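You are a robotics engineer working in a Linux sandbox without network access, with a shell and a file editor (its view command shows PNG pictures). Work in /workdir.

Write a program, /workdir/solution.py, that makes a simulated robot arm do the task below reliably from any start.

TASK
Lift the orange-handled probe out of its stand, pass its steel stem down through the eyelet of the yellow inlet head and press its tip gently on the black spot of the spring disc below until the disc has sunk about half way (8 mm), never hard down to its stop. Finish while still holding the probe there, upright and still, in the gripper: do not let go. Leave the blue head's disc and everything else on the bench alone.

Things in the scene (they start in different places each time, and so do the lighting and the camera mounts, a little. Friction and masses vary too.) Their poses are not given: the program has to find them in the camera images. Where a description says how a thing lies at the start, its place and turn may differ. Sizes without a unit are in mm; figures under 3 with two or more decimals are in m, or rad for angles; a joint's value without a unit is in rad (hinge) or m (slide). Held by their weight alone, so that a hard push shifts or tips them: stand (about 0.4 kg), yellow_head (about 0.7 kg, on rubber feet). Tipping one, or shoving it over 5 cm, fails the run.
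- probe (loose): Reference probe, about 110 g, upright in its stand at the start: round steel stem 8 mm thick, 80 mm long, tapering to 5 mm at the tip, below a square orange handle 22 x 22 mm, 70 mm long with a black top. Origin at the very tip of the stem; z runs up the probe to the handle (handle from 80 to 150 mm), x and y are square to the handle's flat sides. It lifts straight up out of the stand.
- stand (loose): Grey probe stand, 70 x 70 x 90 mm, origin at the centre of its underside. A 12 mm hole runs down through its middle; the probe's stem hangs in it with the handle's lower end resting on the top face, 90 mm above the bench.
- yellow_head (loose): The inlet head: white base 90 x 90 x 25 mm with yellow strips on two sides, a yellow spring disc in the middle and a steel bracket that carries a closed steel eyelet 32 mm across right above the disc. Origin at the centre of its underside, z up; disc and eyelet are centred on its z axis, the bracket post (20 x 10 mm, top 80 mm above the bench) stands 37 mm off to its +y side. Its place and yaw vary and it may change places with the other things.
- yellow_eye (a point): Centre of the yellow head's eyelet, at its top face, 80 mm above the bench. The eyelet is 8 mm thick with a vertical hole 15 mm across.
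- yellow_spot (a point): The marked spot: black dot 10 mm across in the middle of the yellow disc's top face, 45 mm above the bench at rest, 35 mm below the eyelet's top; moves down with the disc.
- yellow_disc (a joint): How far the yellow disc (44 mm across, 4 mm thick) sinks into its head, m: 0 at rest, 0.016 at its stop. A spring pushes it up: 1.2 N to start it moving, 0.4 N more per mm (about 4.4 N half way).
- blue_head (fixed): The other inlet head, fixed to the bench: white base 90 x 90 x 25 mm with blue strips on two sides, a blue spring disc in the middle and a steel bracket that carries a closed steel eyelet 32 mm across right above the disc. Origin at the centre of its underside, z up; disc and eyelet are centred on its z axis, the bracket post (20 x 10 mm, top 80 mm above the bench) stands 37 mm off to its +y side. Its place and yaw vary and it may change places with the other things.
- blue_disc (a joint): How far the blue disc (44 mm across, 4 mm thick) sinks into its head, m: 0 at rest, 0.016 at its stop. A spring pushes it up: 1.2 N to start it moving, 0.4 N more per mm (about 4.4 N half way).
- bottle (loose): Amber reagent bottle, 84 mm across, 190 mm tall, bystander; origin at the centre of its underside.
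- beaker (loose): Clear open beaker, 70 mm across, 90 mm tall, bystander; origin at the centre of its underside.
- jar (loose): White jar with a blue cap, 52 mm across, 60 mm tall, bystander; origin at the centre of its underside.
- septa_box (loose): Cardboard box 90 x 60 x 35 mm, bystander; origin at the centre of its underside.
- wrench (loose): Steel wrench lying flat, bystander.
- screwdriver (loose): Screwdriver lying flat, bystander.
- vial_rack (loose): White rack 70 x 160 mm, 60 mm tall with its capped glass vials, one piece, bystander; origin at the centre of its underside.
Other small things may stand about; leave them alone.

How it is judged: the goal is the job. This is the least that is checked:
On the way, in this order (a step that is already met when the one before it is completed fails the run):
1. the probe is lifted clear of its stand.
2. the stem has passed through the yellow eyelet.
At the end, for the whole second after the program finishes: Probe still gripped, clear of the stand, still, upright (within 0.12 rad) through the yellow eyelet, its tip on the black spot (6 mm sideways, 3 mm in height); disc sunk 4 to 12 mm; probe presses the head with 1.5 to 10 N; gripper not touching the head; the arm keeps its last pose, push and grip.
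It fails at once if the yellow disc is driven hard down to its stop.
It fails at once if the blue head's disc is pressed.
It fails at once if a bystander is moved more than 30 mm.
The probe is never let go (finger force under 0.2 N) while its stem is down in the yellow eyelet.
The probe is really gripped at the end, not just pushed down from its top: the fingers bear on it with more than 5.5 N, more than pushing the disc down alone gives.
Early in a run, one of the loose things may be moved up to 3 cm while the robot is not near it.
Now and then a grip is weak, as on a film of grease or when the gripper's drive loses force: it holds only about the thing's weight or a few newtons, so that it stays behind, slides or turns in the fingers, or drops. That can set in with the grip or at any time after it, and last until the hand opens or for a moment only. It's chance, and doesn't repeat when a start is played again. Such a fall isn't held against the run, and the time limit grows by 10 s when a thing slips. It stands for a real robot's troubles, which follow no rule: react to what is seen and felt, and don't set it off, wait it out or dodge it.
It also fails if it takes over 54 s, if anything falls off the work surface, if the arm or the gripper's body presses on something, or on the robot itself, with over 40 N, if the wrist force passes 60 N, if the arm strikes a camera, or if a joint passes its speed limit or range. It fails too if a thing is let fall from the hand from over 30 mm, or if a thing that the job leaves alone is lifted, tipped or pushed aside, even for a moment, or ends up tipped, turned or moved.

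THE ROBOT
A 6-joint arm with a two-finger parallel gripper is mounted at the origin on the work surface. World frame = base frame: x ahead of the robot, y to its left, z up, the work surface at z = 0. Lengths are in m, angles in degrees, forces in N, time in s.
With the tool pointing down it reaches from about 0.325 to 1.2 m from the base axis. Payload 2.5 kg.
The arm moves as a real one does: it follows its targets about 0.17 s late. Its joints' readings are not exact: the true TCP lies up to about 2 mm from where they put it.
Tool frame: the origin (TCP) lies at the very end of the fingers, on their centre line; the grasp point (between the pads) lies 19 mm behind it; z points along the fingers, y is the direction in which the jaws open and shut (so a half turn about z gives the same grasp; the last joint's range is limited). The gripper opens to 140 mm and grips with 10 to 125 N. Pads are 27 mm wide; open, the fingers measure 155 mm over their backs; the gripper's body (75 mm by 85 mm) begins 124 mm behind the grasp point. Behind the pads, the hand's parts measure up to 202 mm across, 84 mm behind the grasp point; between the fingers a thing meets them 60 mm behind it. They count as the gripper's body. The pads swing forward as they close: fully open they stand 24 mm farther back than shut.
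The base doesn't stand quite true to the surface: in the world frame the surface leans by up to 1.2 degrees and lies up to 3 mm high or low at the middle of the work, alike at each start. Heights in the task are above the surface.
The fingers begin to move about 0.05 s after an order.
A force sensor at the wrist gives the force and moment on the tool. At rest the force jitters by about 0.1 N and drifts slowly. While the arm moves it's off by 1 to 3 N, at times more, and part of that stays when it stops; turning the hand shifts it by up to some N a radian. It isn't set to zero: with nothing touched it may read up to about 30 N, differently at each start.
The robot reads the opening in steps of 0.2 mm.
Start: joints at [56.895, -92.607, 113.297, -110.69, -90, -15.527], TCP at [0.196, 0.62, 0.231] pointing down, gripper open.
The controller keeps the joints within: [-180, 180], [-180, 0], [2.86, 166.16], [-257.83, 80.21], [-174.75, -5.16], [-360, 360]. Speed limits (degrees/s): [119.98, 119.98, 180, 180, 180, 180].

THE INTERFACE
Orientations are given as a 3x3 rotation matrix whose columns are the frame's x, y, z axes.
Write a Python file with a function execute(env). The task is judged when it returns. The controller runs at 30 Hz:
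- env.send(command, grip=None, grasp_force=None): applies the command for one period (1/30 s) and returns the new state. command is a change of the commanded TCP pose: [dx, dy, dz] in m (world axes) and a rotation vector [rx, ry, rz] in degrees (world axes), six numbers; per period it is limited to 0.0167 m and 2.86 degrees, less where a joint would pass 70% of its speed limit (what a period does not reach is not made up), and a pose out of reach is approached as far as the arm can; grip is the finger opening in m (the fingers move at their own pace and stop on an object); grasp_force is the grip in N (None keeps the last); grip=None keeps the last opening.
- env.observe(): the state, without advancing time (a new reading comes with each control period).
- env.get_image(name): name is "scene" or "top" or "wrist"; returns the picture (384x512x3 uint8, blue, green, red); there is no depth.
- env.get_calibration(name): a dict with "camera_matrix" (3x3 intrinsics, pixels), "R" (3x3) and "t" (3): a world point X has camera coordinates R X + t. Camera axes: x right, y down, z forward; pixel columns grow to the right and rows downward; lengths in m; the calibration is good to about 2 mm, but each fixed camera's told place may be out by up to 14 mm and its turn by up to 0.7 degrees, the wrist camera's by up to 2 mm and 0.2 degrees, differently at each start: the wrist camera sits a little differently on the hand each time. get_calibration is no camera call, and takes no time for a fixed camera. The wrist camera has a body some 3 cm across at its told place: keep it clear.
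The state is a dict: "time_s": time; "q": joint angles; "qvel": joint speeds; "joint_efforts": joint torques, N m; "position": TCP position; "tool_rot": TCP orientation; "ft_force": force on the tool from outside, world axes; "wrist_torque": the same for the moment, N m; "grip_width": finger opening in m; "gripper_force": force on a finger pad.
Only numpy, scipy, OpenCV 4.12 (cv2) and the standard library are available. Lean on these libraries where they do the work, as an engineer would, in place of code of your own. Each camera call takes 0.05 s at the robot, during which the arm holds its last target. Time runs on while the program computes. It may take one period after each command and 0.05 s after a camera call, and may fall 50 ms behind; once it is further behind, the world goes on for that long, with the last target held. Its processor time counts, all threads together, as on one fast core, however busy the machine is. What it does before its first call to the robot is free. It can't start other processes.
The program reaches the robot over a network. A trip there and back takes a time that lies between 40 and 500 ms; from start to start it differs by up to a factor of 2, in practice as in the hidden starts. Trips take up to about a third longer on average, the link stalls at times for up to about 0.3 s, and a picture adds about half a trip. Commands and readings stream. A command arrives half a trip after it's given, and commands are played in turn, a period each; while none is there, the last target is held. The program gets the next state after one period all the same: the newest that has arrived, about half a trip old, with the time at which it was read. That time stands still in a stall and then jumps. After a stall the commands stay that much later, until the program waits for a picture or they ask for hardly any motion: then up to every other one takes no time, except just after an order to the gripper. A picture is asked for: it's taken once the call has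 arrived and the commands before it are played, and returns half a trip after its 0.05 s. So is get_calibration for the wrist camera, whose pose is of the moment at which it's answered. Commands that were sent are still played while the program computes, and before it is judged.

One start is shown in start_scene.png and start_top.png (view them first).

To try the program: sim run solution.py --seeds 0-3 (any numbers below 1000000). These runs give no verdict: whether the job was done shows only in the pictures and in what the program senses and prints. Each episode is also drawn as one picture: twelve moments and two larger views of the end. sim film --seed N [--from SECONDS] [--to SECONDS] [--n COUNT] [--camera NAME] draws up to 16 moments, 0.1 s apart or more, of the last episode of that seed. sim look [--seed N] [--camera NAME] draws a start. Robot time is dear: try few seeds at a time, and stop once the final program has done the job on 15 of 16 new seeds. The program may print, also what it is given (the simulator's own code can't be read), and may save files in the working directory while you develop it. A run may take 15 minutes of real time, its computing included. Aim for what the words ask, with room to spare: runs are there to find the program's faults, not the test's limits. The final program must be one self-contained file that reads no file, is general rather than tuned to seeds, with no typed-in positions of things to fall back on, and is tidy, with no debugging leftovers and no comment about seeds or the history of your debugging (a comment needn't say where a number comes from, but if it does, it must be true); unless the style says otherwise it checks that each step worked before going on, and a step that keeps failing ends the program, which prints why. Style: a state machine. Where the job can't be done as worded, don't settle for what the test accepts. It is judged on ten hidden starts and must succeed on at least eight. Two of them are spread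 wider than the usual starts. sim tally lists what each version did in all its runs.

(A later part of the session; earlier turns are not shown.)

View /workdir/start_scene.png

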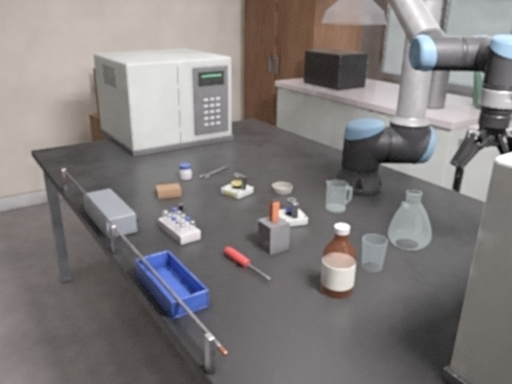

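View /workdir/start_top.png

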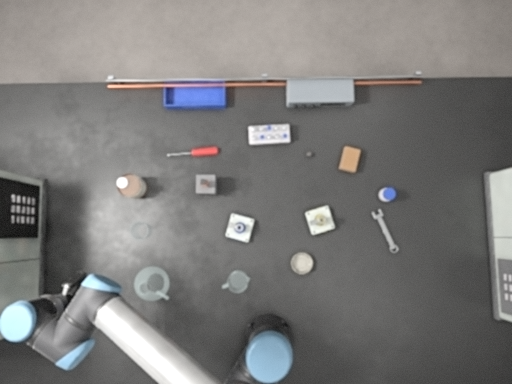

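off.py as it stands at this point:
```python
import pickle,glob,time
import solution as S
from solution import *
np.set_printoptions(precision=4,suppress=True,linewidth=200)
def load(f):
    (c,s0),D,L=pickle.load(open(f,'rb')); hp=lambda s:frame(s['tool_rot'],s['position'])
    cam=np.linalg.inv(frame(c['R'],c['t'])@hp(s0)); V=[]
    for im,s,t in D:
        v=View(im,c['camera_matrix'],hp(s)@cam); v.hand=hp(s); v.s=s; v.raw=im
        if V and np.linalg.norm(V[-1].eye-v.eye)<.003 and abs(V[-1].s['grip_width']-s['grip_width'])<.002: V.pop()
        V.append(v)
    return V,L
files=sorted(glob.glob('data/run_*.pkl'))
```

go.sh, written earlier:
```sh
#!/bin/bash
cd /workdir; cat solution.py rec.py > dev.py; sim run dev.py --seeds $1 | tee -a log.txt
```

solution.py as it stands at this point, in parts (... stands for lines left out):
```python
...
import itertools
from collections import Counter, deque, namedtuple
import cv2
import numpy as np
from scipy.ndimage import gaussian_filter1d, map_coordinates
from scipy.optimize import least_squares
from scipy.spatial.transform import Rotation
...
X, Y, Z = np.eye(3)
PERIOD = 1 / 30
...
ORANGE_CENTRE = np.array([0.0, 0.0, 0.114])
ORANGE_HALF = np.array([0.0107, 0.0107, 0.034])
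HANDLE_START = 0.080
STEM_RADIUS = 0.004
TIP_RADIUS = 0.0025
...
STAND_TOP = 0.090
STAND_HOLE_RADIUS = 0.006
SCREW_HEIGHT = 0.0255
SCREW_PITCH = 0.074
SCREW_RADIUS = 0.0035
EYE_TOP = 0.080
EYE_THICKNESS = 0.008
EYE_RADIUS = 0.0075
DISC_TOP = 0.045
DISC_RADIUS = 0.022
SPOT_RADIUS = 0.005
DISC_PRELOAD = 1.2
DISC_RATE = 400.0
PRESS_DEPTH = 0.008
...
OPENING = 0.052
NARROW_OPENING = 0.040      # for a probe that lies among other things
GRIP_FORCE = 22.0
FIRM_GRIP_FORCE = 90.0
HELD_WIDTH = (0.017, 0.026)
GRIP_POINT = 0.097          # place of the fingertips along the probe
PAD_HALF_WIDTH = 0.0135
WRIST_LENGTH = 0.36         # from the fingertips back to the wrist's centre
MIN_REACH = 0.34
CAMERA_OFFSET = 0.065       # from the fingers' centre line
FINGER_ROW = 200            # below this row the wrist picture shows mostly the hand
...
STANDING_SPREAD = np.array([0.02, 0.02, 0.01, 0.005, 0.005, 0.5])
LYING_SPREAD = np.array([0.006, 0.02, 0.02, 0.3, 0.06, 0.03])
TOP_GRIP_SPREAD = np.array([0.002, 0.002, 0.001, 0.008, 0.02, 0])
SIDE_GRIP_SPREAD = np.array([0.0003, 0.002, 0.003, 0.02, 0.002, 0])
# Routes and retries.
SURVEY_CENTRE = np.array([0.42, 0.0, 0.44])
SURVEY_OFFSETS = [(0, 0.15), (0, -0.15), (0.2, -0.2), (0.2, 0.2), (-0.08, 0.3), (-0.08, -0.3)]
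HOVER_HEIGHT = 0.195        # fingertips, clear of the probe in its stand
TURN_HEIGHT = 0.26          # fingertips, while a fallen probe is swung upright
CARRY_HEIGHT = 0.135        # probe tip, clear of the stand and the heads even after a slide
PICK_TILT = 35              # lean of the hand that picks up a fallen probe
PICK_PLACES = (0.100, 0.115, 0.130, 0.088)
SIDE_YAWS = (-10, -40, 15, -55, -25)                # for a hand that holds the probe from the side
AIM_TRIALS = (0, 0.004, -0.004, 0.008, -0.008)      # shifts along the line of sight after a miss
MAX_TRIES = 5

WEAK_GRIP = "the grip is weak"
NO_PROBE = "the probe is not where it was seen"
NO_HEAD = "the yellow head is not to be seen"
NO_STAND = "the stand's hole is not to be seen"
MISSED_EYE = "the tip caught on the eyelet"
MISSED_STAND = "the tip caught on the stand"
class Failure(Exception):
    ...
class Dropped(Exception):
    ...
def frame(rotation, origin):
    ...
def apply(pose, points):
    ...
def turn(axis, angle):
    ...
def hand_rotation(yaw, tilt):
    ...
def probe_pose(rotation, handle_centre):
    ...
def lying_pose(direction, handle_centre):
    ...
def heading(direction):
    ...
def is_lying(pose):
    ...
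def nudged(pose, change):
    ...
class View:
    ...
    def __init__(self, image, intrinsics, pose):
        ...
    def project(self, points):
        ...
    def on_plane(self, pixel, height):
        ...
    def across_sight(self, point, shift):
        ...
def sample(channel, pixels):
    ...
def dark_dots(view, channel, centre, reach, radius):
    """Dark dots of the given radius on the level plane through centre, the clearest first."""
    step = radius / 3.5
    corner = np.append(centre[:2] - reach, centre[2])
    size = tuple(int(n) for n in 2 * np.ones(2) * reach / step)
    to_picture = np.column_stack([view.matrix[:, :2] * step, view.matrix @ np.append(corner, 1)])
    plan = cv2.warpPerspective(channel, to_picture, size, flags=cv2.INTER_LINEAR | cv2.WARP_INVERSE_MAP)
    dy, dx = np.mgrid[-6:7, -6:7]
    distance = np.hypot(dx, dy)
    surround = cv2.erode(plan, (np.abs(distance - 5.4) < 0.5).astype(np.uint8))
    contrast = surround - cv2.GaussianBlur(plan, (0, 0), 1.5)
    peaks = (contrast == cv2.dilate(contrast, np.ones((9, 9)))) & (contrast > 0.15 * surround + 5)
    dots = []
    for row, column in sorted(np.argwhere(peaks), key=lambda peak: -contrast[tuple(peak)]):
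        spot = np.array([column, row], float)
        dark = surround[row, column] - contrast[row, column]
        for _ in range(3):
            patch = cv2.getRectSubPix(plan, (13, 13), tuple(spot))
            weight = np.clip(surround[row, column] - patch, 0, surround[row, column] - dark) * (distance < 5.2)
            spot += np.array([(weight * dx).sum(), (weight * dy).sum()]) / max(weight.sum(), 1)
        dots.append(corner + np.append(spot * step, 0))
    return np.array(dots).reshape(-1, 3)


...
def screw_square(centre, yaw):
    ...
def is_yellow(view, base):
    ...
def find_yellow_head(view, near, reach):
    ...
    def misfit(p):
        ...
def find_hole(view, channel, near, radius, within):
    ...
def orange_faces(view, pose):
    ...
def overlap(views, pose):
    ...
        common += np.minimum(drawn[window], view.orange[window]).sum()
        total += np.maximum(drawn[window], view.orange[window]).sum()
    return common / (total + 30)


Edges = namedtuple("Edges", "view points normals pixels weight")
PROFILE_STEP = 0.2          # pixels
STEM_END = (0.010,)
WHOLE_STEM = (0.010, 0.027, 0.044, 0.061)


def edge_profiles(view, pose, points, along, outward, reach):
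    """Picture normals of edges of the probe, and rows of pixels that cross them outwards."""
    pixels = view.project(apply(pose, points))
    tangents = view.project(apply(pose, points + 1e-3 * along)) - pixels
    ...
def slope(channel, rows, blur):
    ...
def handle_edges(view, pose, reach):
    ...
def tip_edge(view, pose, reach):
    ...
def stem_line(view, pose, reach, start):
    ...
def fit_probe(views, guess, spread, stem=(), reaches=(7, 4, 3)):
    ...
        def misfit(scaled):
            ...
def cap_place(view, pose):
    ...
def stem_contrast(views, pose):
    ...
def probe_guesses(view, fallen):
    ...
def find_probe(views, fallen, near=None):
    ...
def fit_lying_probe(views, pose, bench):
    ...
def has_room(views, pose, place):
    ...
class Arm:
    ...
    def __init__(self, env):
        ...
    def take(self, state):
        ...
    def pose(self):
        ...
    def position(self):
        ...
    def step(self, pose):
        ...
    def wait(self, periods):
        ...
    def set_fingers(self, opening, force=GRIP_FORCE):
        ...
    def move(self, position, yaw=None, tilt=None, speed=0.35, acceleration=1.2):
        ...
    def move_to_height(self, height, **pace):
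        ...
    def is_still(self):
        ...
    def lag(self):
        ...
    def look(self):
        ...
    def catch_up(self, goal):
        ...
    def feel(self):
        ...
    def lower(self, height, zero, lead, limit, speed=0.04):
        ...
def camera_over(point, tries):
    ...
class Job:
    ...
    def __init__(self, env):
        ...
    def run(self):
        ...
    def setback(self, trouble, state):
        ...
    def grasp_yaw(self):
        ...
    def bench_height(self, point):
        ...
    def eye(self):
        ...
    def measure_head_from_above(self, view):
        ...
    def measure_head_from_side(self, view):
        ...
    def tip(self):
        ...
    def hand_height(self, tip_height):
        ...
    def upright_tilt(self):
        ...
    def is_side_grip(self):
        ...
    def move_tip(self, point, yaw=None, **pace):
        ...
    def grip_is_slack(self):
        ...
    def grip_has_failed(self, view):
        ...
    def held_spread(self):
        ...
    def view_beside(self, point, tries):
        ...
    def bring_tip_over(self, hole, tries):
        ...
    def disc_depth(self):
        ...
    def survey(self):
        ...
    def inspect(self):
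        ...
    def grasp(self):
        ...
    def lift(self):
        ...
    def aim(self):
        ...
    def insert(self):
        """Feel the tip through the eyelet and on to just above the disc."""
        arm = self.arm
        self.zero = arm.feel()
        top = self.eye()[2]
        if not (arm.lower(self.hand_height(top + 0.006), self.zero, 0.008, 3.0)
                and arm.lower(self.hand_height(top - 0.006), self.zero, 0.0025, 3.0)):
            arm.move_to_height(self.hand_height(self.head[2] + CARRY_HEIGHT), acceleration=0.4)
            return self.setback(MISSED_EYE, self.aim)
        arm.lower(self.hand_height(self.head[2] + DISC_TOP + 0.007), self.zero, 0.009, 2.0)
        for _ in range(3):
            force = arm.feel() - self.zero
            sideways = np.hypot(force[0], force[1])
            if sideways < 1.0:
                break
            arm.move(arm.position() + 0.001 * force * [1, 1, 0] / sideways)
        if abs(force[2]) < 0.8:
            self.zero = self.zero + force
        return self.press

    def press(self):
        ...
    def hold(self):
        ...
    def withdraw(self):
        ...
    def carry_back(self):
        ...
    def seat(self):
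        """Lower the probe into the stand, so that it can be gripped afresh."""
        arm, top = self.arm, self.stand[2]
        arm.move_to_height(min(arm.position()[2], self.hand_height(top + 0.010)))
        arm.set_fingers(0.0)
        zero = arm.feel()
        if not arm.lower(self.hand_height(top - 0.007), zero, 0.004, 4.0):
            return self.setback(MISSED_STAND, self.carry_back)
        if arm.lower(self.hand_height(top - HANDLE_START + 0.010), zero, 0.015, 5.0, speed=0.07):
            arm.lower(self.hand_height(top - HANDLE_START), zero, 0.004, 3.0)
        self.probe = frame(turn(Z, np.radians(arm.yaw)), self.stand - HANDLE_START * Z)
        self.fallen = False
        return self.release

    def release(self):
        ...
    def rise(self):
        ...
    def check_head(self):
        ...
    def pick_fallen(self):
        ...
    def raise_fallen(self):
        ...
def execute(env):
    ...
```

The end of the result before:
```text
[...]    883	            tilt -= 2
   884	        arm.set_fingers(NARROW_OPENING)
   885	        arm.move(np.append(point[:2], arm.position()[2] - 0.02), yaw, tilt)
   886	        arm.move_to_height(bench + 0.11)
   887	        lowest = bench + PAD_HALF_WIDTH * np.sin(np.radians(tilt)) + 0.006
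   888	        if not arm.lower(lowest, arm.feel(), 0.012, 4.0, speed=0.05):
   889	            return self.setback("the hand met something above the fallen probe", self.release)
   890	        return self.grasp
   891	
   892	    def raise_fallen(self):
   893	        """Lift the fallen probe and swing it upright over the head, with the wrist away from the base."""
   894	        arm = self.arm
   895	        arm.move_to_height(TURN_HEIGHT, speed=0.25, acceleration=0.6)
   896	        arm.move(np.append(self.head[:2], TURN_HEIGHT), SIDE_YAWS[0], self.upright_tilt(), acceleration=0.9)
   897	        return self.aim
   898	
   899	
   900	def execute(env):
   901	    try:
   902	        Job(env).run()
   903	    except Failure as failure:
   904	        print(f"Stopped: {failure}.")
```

```bash
cd /workdir; python3 - <<'E'
for f in ('solution.py','dbg_version.py'):
    s=open(f).read()
    def rep(a,b):
        global s
        assert s.count(a)==1,a
        s=s.replace(a,b)
    rep("""        if abs(force[2]) < 0.8:
            self.zero""","""        if force[2] < 0.6 * DISC_PRELOAD:       # not yet on the disc: what is left is the sensor's drift
            self.zero""")
    rep("""        if not arm.lower(self.hand_height(top - 0.007), zero, 0.004, 4.0):
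            return self.setback(MISSED_STAND, self.carry_back)
        if arm.lower(self.hand_height(top - HANDLE_START + 0.010), zero, 0.015, 5.0, speed=0.07):
            arm.lower(self.hand_height(top - HANDLE_START), zero, 0.004, 3.0)
""","""        if (arm.lower(self.hand_height(top - 0.007), zero, 0.003, 4.0)
                and arm.lower(self.hand_height(top - HANDLE_START + 0.010), zero, 0.015, 5.0, speed=0.07)):
            arm.lower(self.hand_height(top - HANDLE_START), zero, 0.003, 3.0)
        if self.tip()[2] > top - HANDLE_START + 0.015:
            return self.setback(MISSED_STAND, self.carry_back)
""")
    rep("        for _ in range(3):\n            force = arm.feel()","        for _ in range(3):                      # ease off the eyelet's wall if the stem bears on it\n            force = arm.feel()")
    rep("""STEM_END = (0.010,)
""","""STEM_END = (0.010,)         # where the pieces of the stem that are looked for begin
""")
    rep("PICK_PLACES = (0.100, 0.115, 0.130, 0.088)\n","PICK_PLACES = (0.100, 0.115, 0.130, 0.088)          # along the probe, the best first\n")
    open(f,'w').write(s)
E
sed -n 300,645p solution.py
```

```bash
cd /workdir; sim run solution.py --seeds 100-107 | tee final.txt | grep -v '^ *[0-9.]* s  \(survey\|inspect\|grasp\|lift\|insert\|hold\)\|printed\|drawn'
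```

```text
    fall = np.maximum(-slope(view.warmth, rows, 1.0), 0)
    sharpness = np.hypot(slope(view.grey, rows, 0.5), slope(view.warmth, rows, 0.5))
    best = np.arange(len(points)), np.argmax(fall * sharpness, axis=1)
    clear = fall[best] > 4
    return Edges(view, points[clear], normals[clear], rows[best][clear], 0.8)


def tip_edge(view, pose, reach):
    """Where the stem ends in the picture, if it stands out from what is behind it."""
    points = TIP_RADIUS * X + np.outer([-0.4, 0, 0.4], TIP_RADIUS * Y)
    normals, rows = edge_profiles(view, pose, points, Y, -Z, reach)
    change = np.abs(slope(view.grey, rows, 0.6).mean(axis=0))
    best = np.argmax(change)
    clear = np.full(len(points), change[best] > 7 and 0 < best < len(change) - 1)
    return Edges(view, points[clear], normals[clear], rows[clear, best], 2.0)


def stem_line(view, pose, reach, start):
    """Where a piece of the stem's centre line lies in the picture: between two edges a stem's width apart."""
    points = np.outer(start + np.linspace(0, 0.012, 4), Z)
    radius = STEM_RADIUS * view.intrinsics[0, 0] / np.linalg.norm(apply(pose, points[0]) - view.eye)
    normals, rows = edge_profiles(view, pose, points, Z, Y, reach + radius)
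    change = np.abs(slope(view.grey, rows, 0.6).mean(axis=0))
    half = round(radius / PROFILE_STEP)
    both = np.sqrt(change[:-2 * half] * change[2 * half:])
    clear = np.full(len(points), both.max() > 5)
    return Edges(view, points[clear], normals[clear], rows[clear, np.argmax(both) + half], 1.2)


def fit_probe(views, guess, spread, stem=(), reaches=(7, 4, 3)):
    """The probe's pose that fits the pictures.

    spread is how far guess may be out along and about its three axes; stem lists the pieces
    of the stem that show, if it is to be used besides the handle.
    """
    spread = np.asarray(spread, float)
    scaled = np.zeros(6)
    for reach in reaches:
        pose = nudged(guess, scaled * spread)
        edges = [handle_edges(view, pose, reach) for view in views]
        edges += [stem_line(view, pose, reach, start) for view in views for start in stem]
        edges += [tip_edge(view, pose, min(reach, 4)) for view in views if stem]

        def misfit(scaled):
            pose = nudged(guess, scaled * spread)
            errors = [e.weight * np.sum((e.view.project(apply(pose, e.points)) - e.pixels) * e.normals, axis=1)
                      for e in edges]
            return np.concatenate([np.arcsinh(2 * error) / 2 for error in errors] + [scaled])

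        scaled = least_squares(misfit, scaled, method="lm", xtol=1e-3, ftol=1e-3).x
    return nudged(guess, scaled * spread)


def cap_place(view, pose):
    """How far up the probe at pose its orange front is seen to meet the black cap."""
    places = np.arange(0.092, 0.182, 0.0004)
    across = np.linspace(-0.006, 0.006, 9)
    rows = view.project(apply(pose, ORANGE_HALF[0] * X + across[:, None, None] * Y + places[:, None] * Z))
    return places[np.argmin(slope(view.warmth, rows, 1.0).mean(axis=0))]


def stem_contrast(views, pose):
    """How strongly a long thin thing shows where the stem of a lying probe would be."""
    places, across = np.linspace(0.012, 0.072, 25), np.linspace(-0.009, 0.009, 19)
    points = apply(pose, places[:, None, None] * Z + across[:, None] * Y)
    return sum(np.abs(np.median(np.diff(sample(view.grey, view.project(points))), axis=0)).sum() for view in views)


def probe_guesses(view, fallen):
    """Poses of the probe that would explain an orange patch: in its stand or, if it has fallen, lying."""
    mask = (view.orange[:FINGER_ROW + 30] > 0.6).astype(np.uint8)
    count, labels, stats, pixels = cv2.connectedComponentsWithStats(mask)
    for label in range(1, count):
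        if not 20 < stats[label, cv2.CC_STAT_AREA] < 2500:
            continue
        face = view.on_plane(pixels[label], STAND_TOP - HANDLE_START + ORANGE_CENTRE[2])
        away = (face - view.eye) * [1, 1, 0]
        for yaw in np.radians([-30, 0, 30]):
            yield probe_pose(turn(Z, yaw), face + ORANGE_HALF[0] * away / np.linalg.norm(away))
        if fallen:
            long_axis = np.linalg.eigh(np.cov(np.nonzero(labels == label)[::-1]))[1][:, 1]
            centre = view.on_plane(pixels[label], ORANGE_HALF[0])
            yield lying_pose(view.on_plane(pixels[label] + long_axis, ORANGE_HALF[0]) - centre, centre)


def find_probe(views, fallen, near=None):
    """The probe's pose from one or more pictures, close to the pose near if that is given; or None."""
    guesses = [guess for view in views for guess in probe_guesses(view, fallen)]
    if near is not None:
        guesses = [near] + [guess for guess in guesses
                            if np.linalg.norm(apply(guess - near, ORANGE_CENTRE)) < 0.06]
    guesses.sort(key=lambda pose: -overlap(views, pose))
    fits = [fit_probe(views, guess, LYING_SPREAD if is_lying(guess) else STANDING_SPREAD) for guess in guesses[:4]]
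    best = max(fits, key=lambda pose: overlap(views, pose), default=None)
    if best is None or overlap(views, best) < 0.45:
        return None
    if is_lying(best):
        end_for_end = nudged(best, np.array([0, 0, 0, np.pi, 0, 0]))
        return max(best, end_for_end, key=lambda pose: stem_contrast(views, pose))
    return best


def fit_lying_probe(views, pose, bench):
    """Refine a probe whose handle rests on the bench at the given height; its stem may be propped up."""
    level = lying_pose(pose[:3, 2], np.append(apply(pose, ORANGE_CENTRE)[:2], bench + ORANGE_HALF[0]))
    level = fit_probe(views, level, (0, 0.01, 0.01, 0.1, 0, 0))
    return fit_probe(views, level, (0.004, 0.003, 0.003, 0.05, 0.1, 0), WHOLE_STEM, (6, 4, 3, 3))


def has_room(views, pose, place):
    """Whether nothing white, such as a head's base, is where the fingers come down beside a lying probe."""
    footprint = [(0.012, side * out, place + along)
                 for side in (-1, 1) for out in (0.019, 0.025, 0.031) for along in (-0.012, 0, 0.012, 0.024)]
    return np.min([sample(view.grey, view.project(apply(pose, footprint))) for view in views], axis=0).max() < 205


# ---------------------------------------------------------------- the arm

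class Arm:
    """Moves the hand along smooth paths and takes readings once it has come to rest."""

    def __init__(self, env):
        self.env = env
        self.holding = False
        self.forces = deque(maxlen=7)
        self.take(env.observe())
        self.target = self.pose()
        self.yaw, self.tilt = heading(self.target[:, 0]), 0.0
        self.orders, self.force = {}, GRIP_FORCE
        calibration = env.get_calibration("wrist")
        self.intrinsics = np.asarray(calibration["camera_matrix"])
        self.camera = np.linalg.inv(frame(calibration["R"], calibration["t"]) @ self.pose())

    def take(self, state):
        if not self.forces or state["time_s"] > self.state["time_s"]:
            self.forces.append(state["ft_force"])
        self.state = state
        if self.holding and state["grip_width"] < HELD_WIDTH[0]:
            self.holding = False
            raise Dropped

    def pose(self):
        return frame(self.state["tool_rot"], self.state["position"])

    def position(self):
        """The commanded position."""
        return self.target[:3, 3].copy()

    def step(self, pose):
        shift = pose[:3, 3] - self.target[:3, 3]
        swing = Rotation.from_matrix(pose[:3, :3] @ self.target[:3, :3].T).as_rotvec(degrees=True)
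        self.target, orders, self.orders = pose, self.orders, {}
        self.take(self.env.send(np.append(shift, swing), **orders))

    def wait(self, periods):
        for _ in range(periods):
            self.step(self.target)

    def set_fingers(self, opening, force=GRIP_FORCE):
        self.orders, self.force = {"grip": opening, "grasp_force": force}, force

    def move(self, position, yaw=None, tilt=None, speed=0.35, acceleration=1.2):
        start = np.append(self.position(), [self.yaw, self.tilt])
        goal = np.append(position, [self.yaw if yaw is None else yaw, self.tilt if tilt is None else tilt])
        distance, angle = np.linalg.norm((goal - start)[:3]), np.linalg.norm((goal - start)[3:])
        duration = max(1.5 * distance / speed, np.sqrt(6 * distance / acceleration), 1.5 * angle / 80, 0.1)
        for share in np.linspace(0, 1, int(np.ceil(duration / PERIOD)) + 1)[1:]:
            point = start + (goal - start) * share ** 2 * (3 - 2 * share)
            self.yaw, self.tilt = point[3:]
            self.step(frame(hand_rotation(self.yaw, self.tilt), point[:3]))

    def move_to_height(self, height, **pace):
        self.move(np.append(self.position()[:2], height), **pace)

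    def is_still(self):
        return np.abs(self.state["qvel"]).max() < 1.0

    def lag(self):
        """How far the hand is from its target, a turn counting as the sweep of the probe's tip."""
        error = np.linalg.inv(self.target) @ self.pose()
        return max(np.linalg.norm(error[:3, 3]), 0.1 * Rotation.from_matrix(error[:3, :3]).magnitude())

    def look(self):
        """A wrist picture taken at rest on the target, making up any motion the controller cut short."""
        self.wait(10)
        for _ in range(5):
            image = self.env.get_image("wrist")
            self.take(self.env.observe())
            if self.is_still() and self.lag() < 0.0015:
                return View(image, self.intrinsics, self.pose() @ self.camera)
            if self.is_still():
                goal, self.target = self.target, self.pose()
                self.catch_up(goal)
            self.wait(6)
        raise Failure("the arm does not reach its target")

    def catch_up(self, goal):
        start = self.target
        swing = Rotation.from_matrix(goal[:3, :3] @ start[:3, :3].T).as_rotvec()
        for share in np.linspace(0, 1, 16)[1:]:
            self.step(frame(turn(swing, share) @ start[:3, :3], start[:3, 3] + share * (goal - start)[:3, 3]))

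    def feel(self):
        """The mean wrist force once the hand has come to rest."""
        for _ in range(60):
            if self.is_still() and self.lag() < 0.0007:
                break
            self.wait(1)
        self.forces.clear()
        while len(self.forces) < self.forces.maxlen:
            self.wait(1)
        return np.mean(self.forces, axis=0)

    def lower(self, height, zero, lead, limit, speed=0.04):
        """Go straight down to height; stop and return False if the force passes limit.

        The target never runs more than lead below the last reading, which bounds the overshoot
        into an obstacle however late the readings come.
        """
        for _ in range(450):
            if np.linalg.norm(np.mean(list(self.forces)[-3:], axis=0) - zero) > limit:
                if np.linalg.norm(self.feel() - zero) > 0.8 * limit:
                    return False
            level = self.target[2, 3]
            if level <= height:
                return True
            level = min(level, max(height, level - speed * PERIOD, self.state["position"][2] - lead))
            self.step(frame(self.target[:3, :3], np.append(self.position()[:2], level)))
        return False


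# ---------------------------------------------------------------- the job

def camera_over(point, tries):
    """Yaw and offset of the hand that put the camera over point; each new try differs a little.

    The fingers stay towards the middle of the bench, and not too near the base.
    """
    back = CAMERA_OFFSET + 0.02 * np.sin(2 * tries)
    yaw = np.copysign(25 if point[0] - back > MIN_REACH else 90, point[1])
    return yaw, -back * turn(Z, np.radians(yaw)) @ X


class Job:
    """The state machine: each state does one step, checks it and returns the next state."""

    def __init__(self, env):
        self.arm = Arm(env)
        self.head = None        # centre of the yellow head's underside
        self.lean = np.zeros(3)  # how far its eyelet lies off the vertical through that centre
        self.stand = None       # centre of the top of the stand's hole
        self.probe = None       # pose of the loose probe in the world
        self.held = None        # pose of the gripped probe in the hand
        self.cap = None         # where its cap was seen when it was gripped
        self.zero = None        # wrist force with the probe hanging free
        self.fallen = False     # the probe has been dropped, and may be anywhere
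        self.slipped = False    # the probe has moved in the present grip
        self.troubles = Counter()

    def run(self):
        state = self.survey
        while state is not None:
            print(f"{self.arm.state['time_s']:5.1f} s  {state.__name__}")
            try:
                state = state()
            except Dropped:
                self.fallen = True
                state = self.setback("the probe left the fingers", self.release if state == self.lift else self.rise)

    def setback(self, trouble, state):
        """Go on with state to put a trouble right, unless that trouble keeps coming back."""
        self.troubles[trouble] += 1
        if self.troubles[trouble] >= MAX_TRIES:
            raise Failure(f"{trouble}, {MAX_TRIES} times")
        print(f"         {trouble}")
        return state

    # -- taking hold

    def grasp_yaw(self):
        if is_lying(self.probe):
            return heading(-self.probe[:, 2])
        return (heading(self.probe[:, 0]) + 45) % 90 - 45

    def bench_height(self, point):
        """Height of the bench near point, between its heights at the stand and at the head."""
        run = self.head - (self.stand - STAND_TOP * Z)
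        share = (self.head - point)[:2] @ run[:2] / (run[:2] @ run[:2])
        return self.head[2] - np.clip(share, 0, 1) * run[2]

    # -- the head

    def eye(self):
        return self.head + self.lean + EYE_TOP * Z

    def measure_head_from_above(self, view):
        head = find_yellow_head(view, self.head, 0.12)
        if head is not None:
            middle = head + (EYE_TOP - EYE_THICKNESS / 2) * Z
            hole = find_hole(view, view.image[..., 0].copy(), middle, EYE_RADIUS, 0.0025)
            self.head, self.lean = head, self.lean if hole is None else hole - middle
        return head is not None

    def measure_head_from_side(self, view):
        """Correct the head's place across the line of sight, by the black spot."""
        expected = self.head + 0.4 * self.lean + DISC_TOP * Z
        spot = find_hole(view, view.image[..., 2].copy(), expected, SPOT_RADIUS, 0.012)
        if spot is not None:
            self.head = self.head + view.across_sight(spot, spot - expected)
        return spot is not None

    # -- the probe in the hand

    def tip(self):
        return (self.arm.target @ self.held)[:3, 3]

    def hand_height(self, tip_height):
        return self.arm.position()[2] + tip_height - self.tip()[2]

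    def upright_tilt(self):
        return np.degrees(np.arctan2(self.held[0, 2], -self.held[2, 2]))

    def is_side_grip(self):
        return self.upright_tilt() < -25

    def move_tip(self, point, yaw=None, **pace):
        """Bring the tip to point with the probe upright."""
        yaw, tilt = self.arm.yaw if yaw is None else yaw, self.upright_tilt()
        self.arm.move(point - hand_rotation(yaw, tilt) @ self.held[:3, 3], yaw, tilt, **pace)

    def grip_is_slack(self):
        return self.arm.state["gripper_force"] < 0.5 * GRIP_FORCE

    def grip_has_failed(self, view):
        """Whether the grip is slack or the probe has slid in it; keeps track of where the probe is."""
        slide = cap_place(view, self.arm.pose() @ self.held) - self.cap
        if abs(slide) > 0.003:
            self.held = self.held @ frame(np.eye(3), slide * Z)
            self.slipped = True
        return self.slipped or self.grip_is_slack()

    def held_spread(self):
        return SIDE_GRIP_SPREAD if self.is_side_grip() else TOP_GRIP_SPREAD

    def view_beside(self, point, tries):
        """A picture with the probe held beside point so that both show; measures the tip in it."""
```

```text
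seed 100: ran (23.41 s, 0.14 s of it while the program computed)
  peaks (forces smoothed over 0.04 s; joint_speed as a share of its limit): {'wrist_N': 5.61, 'joint_speed': 0.43}
     11.4 s  aim
     19.4 s  press
    Done: holding the disc 7.9 mm down.
seed 101: ran (21.99 s, 0.11 s of it while the program computed)
  peaks (forces smoothed over 0.04 s; joint_speed as a share of its limit): {'wrist_N': 4.62, 'joint_speed': 0.43}
     11.5 s  aim
     18.1 s  press
    Done: holding the disc 8.1 mm down.
seed 102: ran (21.79 s, 0.11 s of it while the program computed)
  peaks (forces smoothed over 0.04 s; joint_speed as a share of its limit): {'wrist_N': 4.45, 'joint_speed': 0.43}
     11.3 s  aim
     17.8 s  press
    Done: holding the disc 7.8 mm down.
seed 103: ran (23.21 s, 0.12 s of it while the program computed)
  peaks (forces smoothed over 0.04 s; joint_speed as a share of its limit): {'wrist_N': 4.68, 'joint_speed': 0.43}
     11.5 s  aim
     19.2 s  press
    Done: holding the disc 8.1 mm down.
seed 104: ran (25.1 s, 0.07 s of it while the program computed)
  peaks (forces smoothed over 0.04 s; joint_speed as a share of its limit): {'wrist_N': 6.06, 'joint_speed': 0.43}
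     12.6 s  aim
     20.2 s  press
    Done: holding the disc 8.0 mm down.
seed 105: ran (21.8 s, 0.1 s of it while the program computed)
  peaks (forces smoothed over 0.04 s; joint_speed as a share of its limit): {'wrist_N': 5.58, 'joint_speed': 0.43}
     11.0 s  aim
     17.8 s  press
    Done: holding the disc 7.6 mm down.
seed 106: ran (23.25 s, 0.12 s of it while the program computed)
  peaks (forces smoothed over 0.04 s; joint_speed as a share of its limit): {'wrist_N': 5.37, 'joint_speed': 0.43}
     11.8 s  aim
     19.3 s  press
    Done: holding the disc 8.0 mm down.
seed 107: ran (22.47 s, 0.1 s of it while the program computed)
  peaks (forces smoothed over 0.04 s; joint_speed as a share of its limit): {'wrist_N': 5.69, 'joint_speed': 0.43}
     11.7 s  aim
     18.3 s  press
    Done: holding the disc 8.1 mm down.
8 run
```

```bash
cd /workdir; sim run solution.py --seeds 108-115 | tee -a final.txt | grep -v '^ *[0-9.]* s  \(survey\|inspect\|grasp\|lift\|insert\|hold\)\|printed\|drawn'; python3 -c "
import re,cv2,numpy as np
fs=re.findall(r'picture: (\S+)',open('final.txt').read()); I=[]
for f in fs:
    im=cv2.imread(f); I.append(np.hstack([im[830:990,210:370],cv2.resize(im[510:610,1000:1140],(224,160))]))
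cv2.imwrite('m.png',np.vstack([np.hstack(I[i:i+4]) for i in range(0,16,4)])); print(fs[-1])"
```

View /workdir/m.png

```text
seed 108: ran (21.63 s, 0.11 s of it while the program computed)
  peaks (forces smoothed over 0.04 s; joint_speed as a share of its limit): {'wrist_N': 3.53, 'joint_speed': 0.43}
     11.3 s  aim
     17.8 s  press
    Done: holding the disc 7.9 mm down.
seed 109: ran (24.62 s, 0.07 s of it while the program computed)
  peaks (forces smoothed over 0.04 s; joint_speed as a share of its limit): {'wrist_N': 5.24, 'joint_speed': 0.5}
     12.2 s  aim
     20.5 s  press
    Done: holding the disc 8.3 mm down.
seed 110: ran (22.9 s, 0.1 s of it while the program computed)
  peaks (forces smoothed over 0.04 s; joint_speed as a share of its limit): {'wrist_N': 5.04, 'joint_speed': 0.43}
     11.7 s  aim
     18.9 s  press
    Done: holding the disc 7.8 mm down.
seed 111: ran (22.64 s, 0.14 s of it while the program computed)
  peaks (forces smoothed over 0.04 s; joint_speed as a share of its limit): {'wrist_N': 4.74, 'joint_speed': 0.43}
     11.2 s  aim
     18.7 s  press
    Done: holding the disc 8.0 mm down.
seed 112: ran (23.72 s, 0.25 s of it while the program computed)
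  peaks (forces smoothed over 0.04 s; joint_speed as a share of its limit): {'wrist_N': 7.23, 'joint_speed': 0.43}
     11.0 s  aim
     18.8 s  press
    Done: holding the disc 8.1 mm down.
seed 113: ran (23.03 s, 0.17 s of it while the program computed)
  peaks (forces smoothed over 0.04 s; joint_speed as a share of its limit): {'wrist_N': 4.07, 'joint_speed': 0.43}
     11.4 s  aim
     19.1 s  press
    Done: holding the disc 7.5 mm down.
seed 114: ran (22.28 s, 0.17 s of it while the program computed)
  peaks (forces smoothed over 0.04 s; joint_speed as a share of its limit): {'wrist_N': 5.67, 'joint_speed': 0.43}
     11.2 s  aim
     17.4 s  press
    Done: holding the disc 7.9 mm down.
seed 115: ran (21.94 s, 0.31 s of it while the program computed)
  peaks (forces smoothed over 0.04 s; joint_speed as a share of its limit): {'wrist_N': 5.27, 'joint_speed': 0.43}
     11.5 s  aim
     18.0 s  press
    Done: holding the disc 7.8 mm down.
8 run
/workdir/pics/film_50_115.png
```

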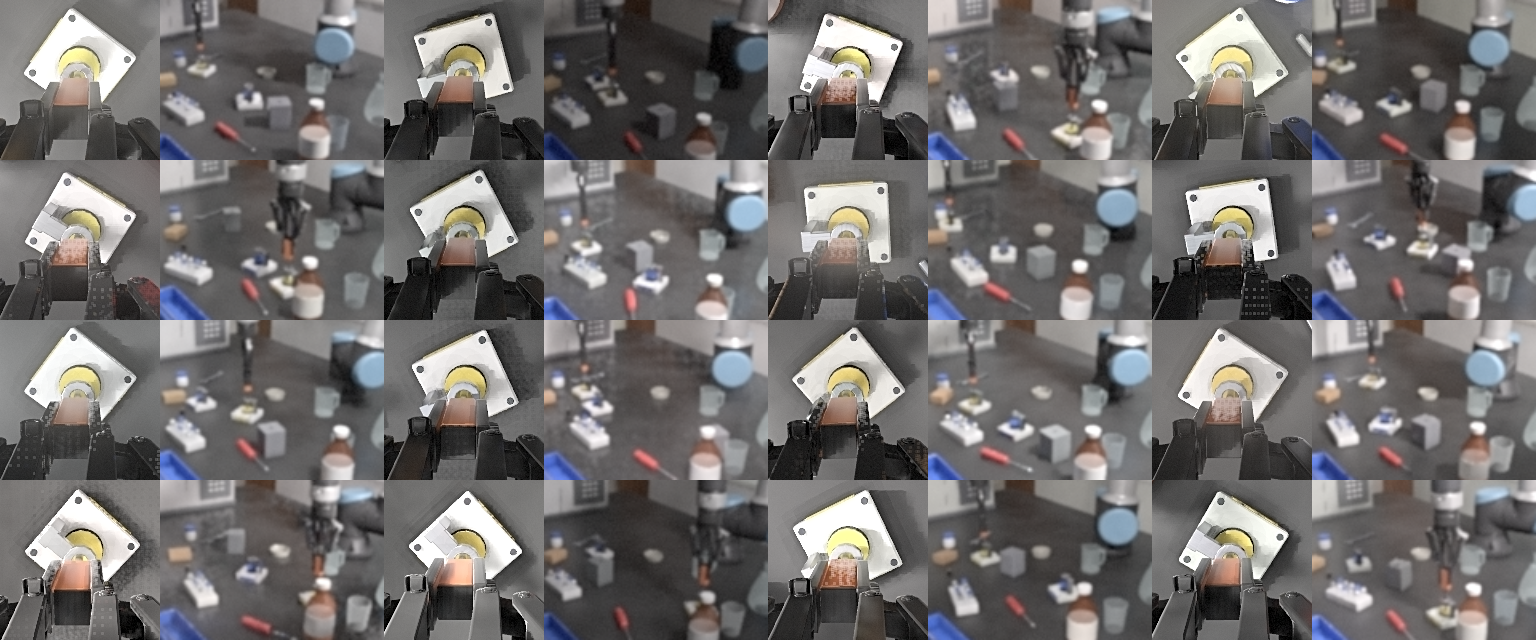

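```bash
cd /workdir; python3 - <<'E'
import ast,builtins,re
src=open('solution.py').read(); t=ast.parse(src)
names={n.id for n in ast.walk(t) if isinstance(n,ast.Name) and isinstance(n.ctx,ast.Store)}|{n.name for n in ast.walk(t) if isinstance(n,(ast.FunctionDef,ast.ClassDef,ast.ExceptHandler))}|{n.arg for n in ast.walk(t) if isinstance(n,ast.arg)}|{(n.asname or n.name) for n in ast.walk(t) if isinstance(n,ast.alias)}
print('undefined',{n.id for n in ast.walk(t) if isinstance(n,ast.Name)}-names-set(dir(builtins)))
attrs={n.attr for n in ast.walk(t) if isinstance(n,ast.Attribute) and isinstance(n.ctx,ast.Store)}|names
print('unknown attrs',set(re.findall(r'\b(?:self|arm)\.(\w+)',src))-attrs)
print('unused',[n for n in names if n and len(re.findall(r'\b'+n+r'\b',src))==1], 'DBG' in src, 'seed' in src)
from off import *
for f in ('data/run_1799220608_ad48.pkl','data/run_1799220608_8124.pkl','data/run_1799220400_a68e.pkl'):
    V,L=load(f); hi=[v for v in V if v.hand[2,3]>.43][2:4]; p=find_probe(hi,True); print(f[-8:],'lying' if is_lying(p) else 'standing',p[:3,3])
E
sim tally; mkdir -p dev; mv dev*.py dbg_version.py t[0-9]*.py ex?.py inj*.py touch.py rec.py off.py v0.py show.py probe0.py go.sh m*.png log.txt final.txt data dev/ ; ls
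```

```text
undefined set()
unknown attrs set()
unused ['execute'] False False
ad48.pkl lying [ 0.5912 -0.0481  0.0071]
8124.pkl lying [ 0.5111 -0.1282  0.0032]
a68e.pkl standing [0.6636 0.2875 0.0157]
versions 1-5: 11 runs
version 6, dev.py: 8 runs, on seeds 10-17; peak wrist force 10 N, highest fall 0 mm, largest shift of a thing to be left alone 0 mm
version 7, dev.py: 3 runs, on seeds 11,13,15; peak wrist force 62 N, highest fall 226 mm, largest shift of a thing to be left alone 0 mm
version 8, dev.py: 3 runs, on seeds 11,13,15; peak wrist force 39 N, highest fall 134 mm, largest shift of a thing to be left alone 0 mm
version 9, dev_slide.py: 1 runs, on seeds 20; peak wrist force 5 N, highest fall 0 mm, largest shift of a thing to be left alone 0 mm
version 10, dev_withdraw.py: 1 runs, on seeds 21; peak wrist force 5 N, highest fall 0 mm, largest shift of a thing to be left alone 0 mm
version 11, dev_miss.py: 1 runs, on seeds 22; peak wrist force 22 N, highest fall 0 mm, largest shift of a thing to be left alone 0 mm
version 12, dev_eye.py: 1 runs, on seeds 23; peak wrist force 5 N, highest fall 12 mm, largest shift of a thing to be left alone 0 mm
version 13, dev_behind.py: 1 runs, on seeds 24; peak wrist force 6 N, highest fall 0 mm, largest shift of a thing to be left alone 0 mm
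version 14, dev_topdrop.py: 1 runs, on seeds 25; peak wrist force 10 N, highest fall 66 mm, largest shift of a thing to be left alone 0 mm
version 15, dev_left.py: 1 runs, on seeds 26; peak wrist force 18 N, highest fall 128 mm, largest shift of a thing to be left alone 0 mm
version 16, dev.py: 2 runs, on seeds 15,27; peak wrist force 19 N, highest fall 216 mm, largest shift of a thing to be left alone 0 mm
version 17, solution.py as it stands: 16 runs, on seeds 100-115; peak wrist force 7 N, highest fall 0 mm, largest shift of a thing to be left alone 0 mm
dev
pics
solution.py
start_scene.png
start_top.png
```

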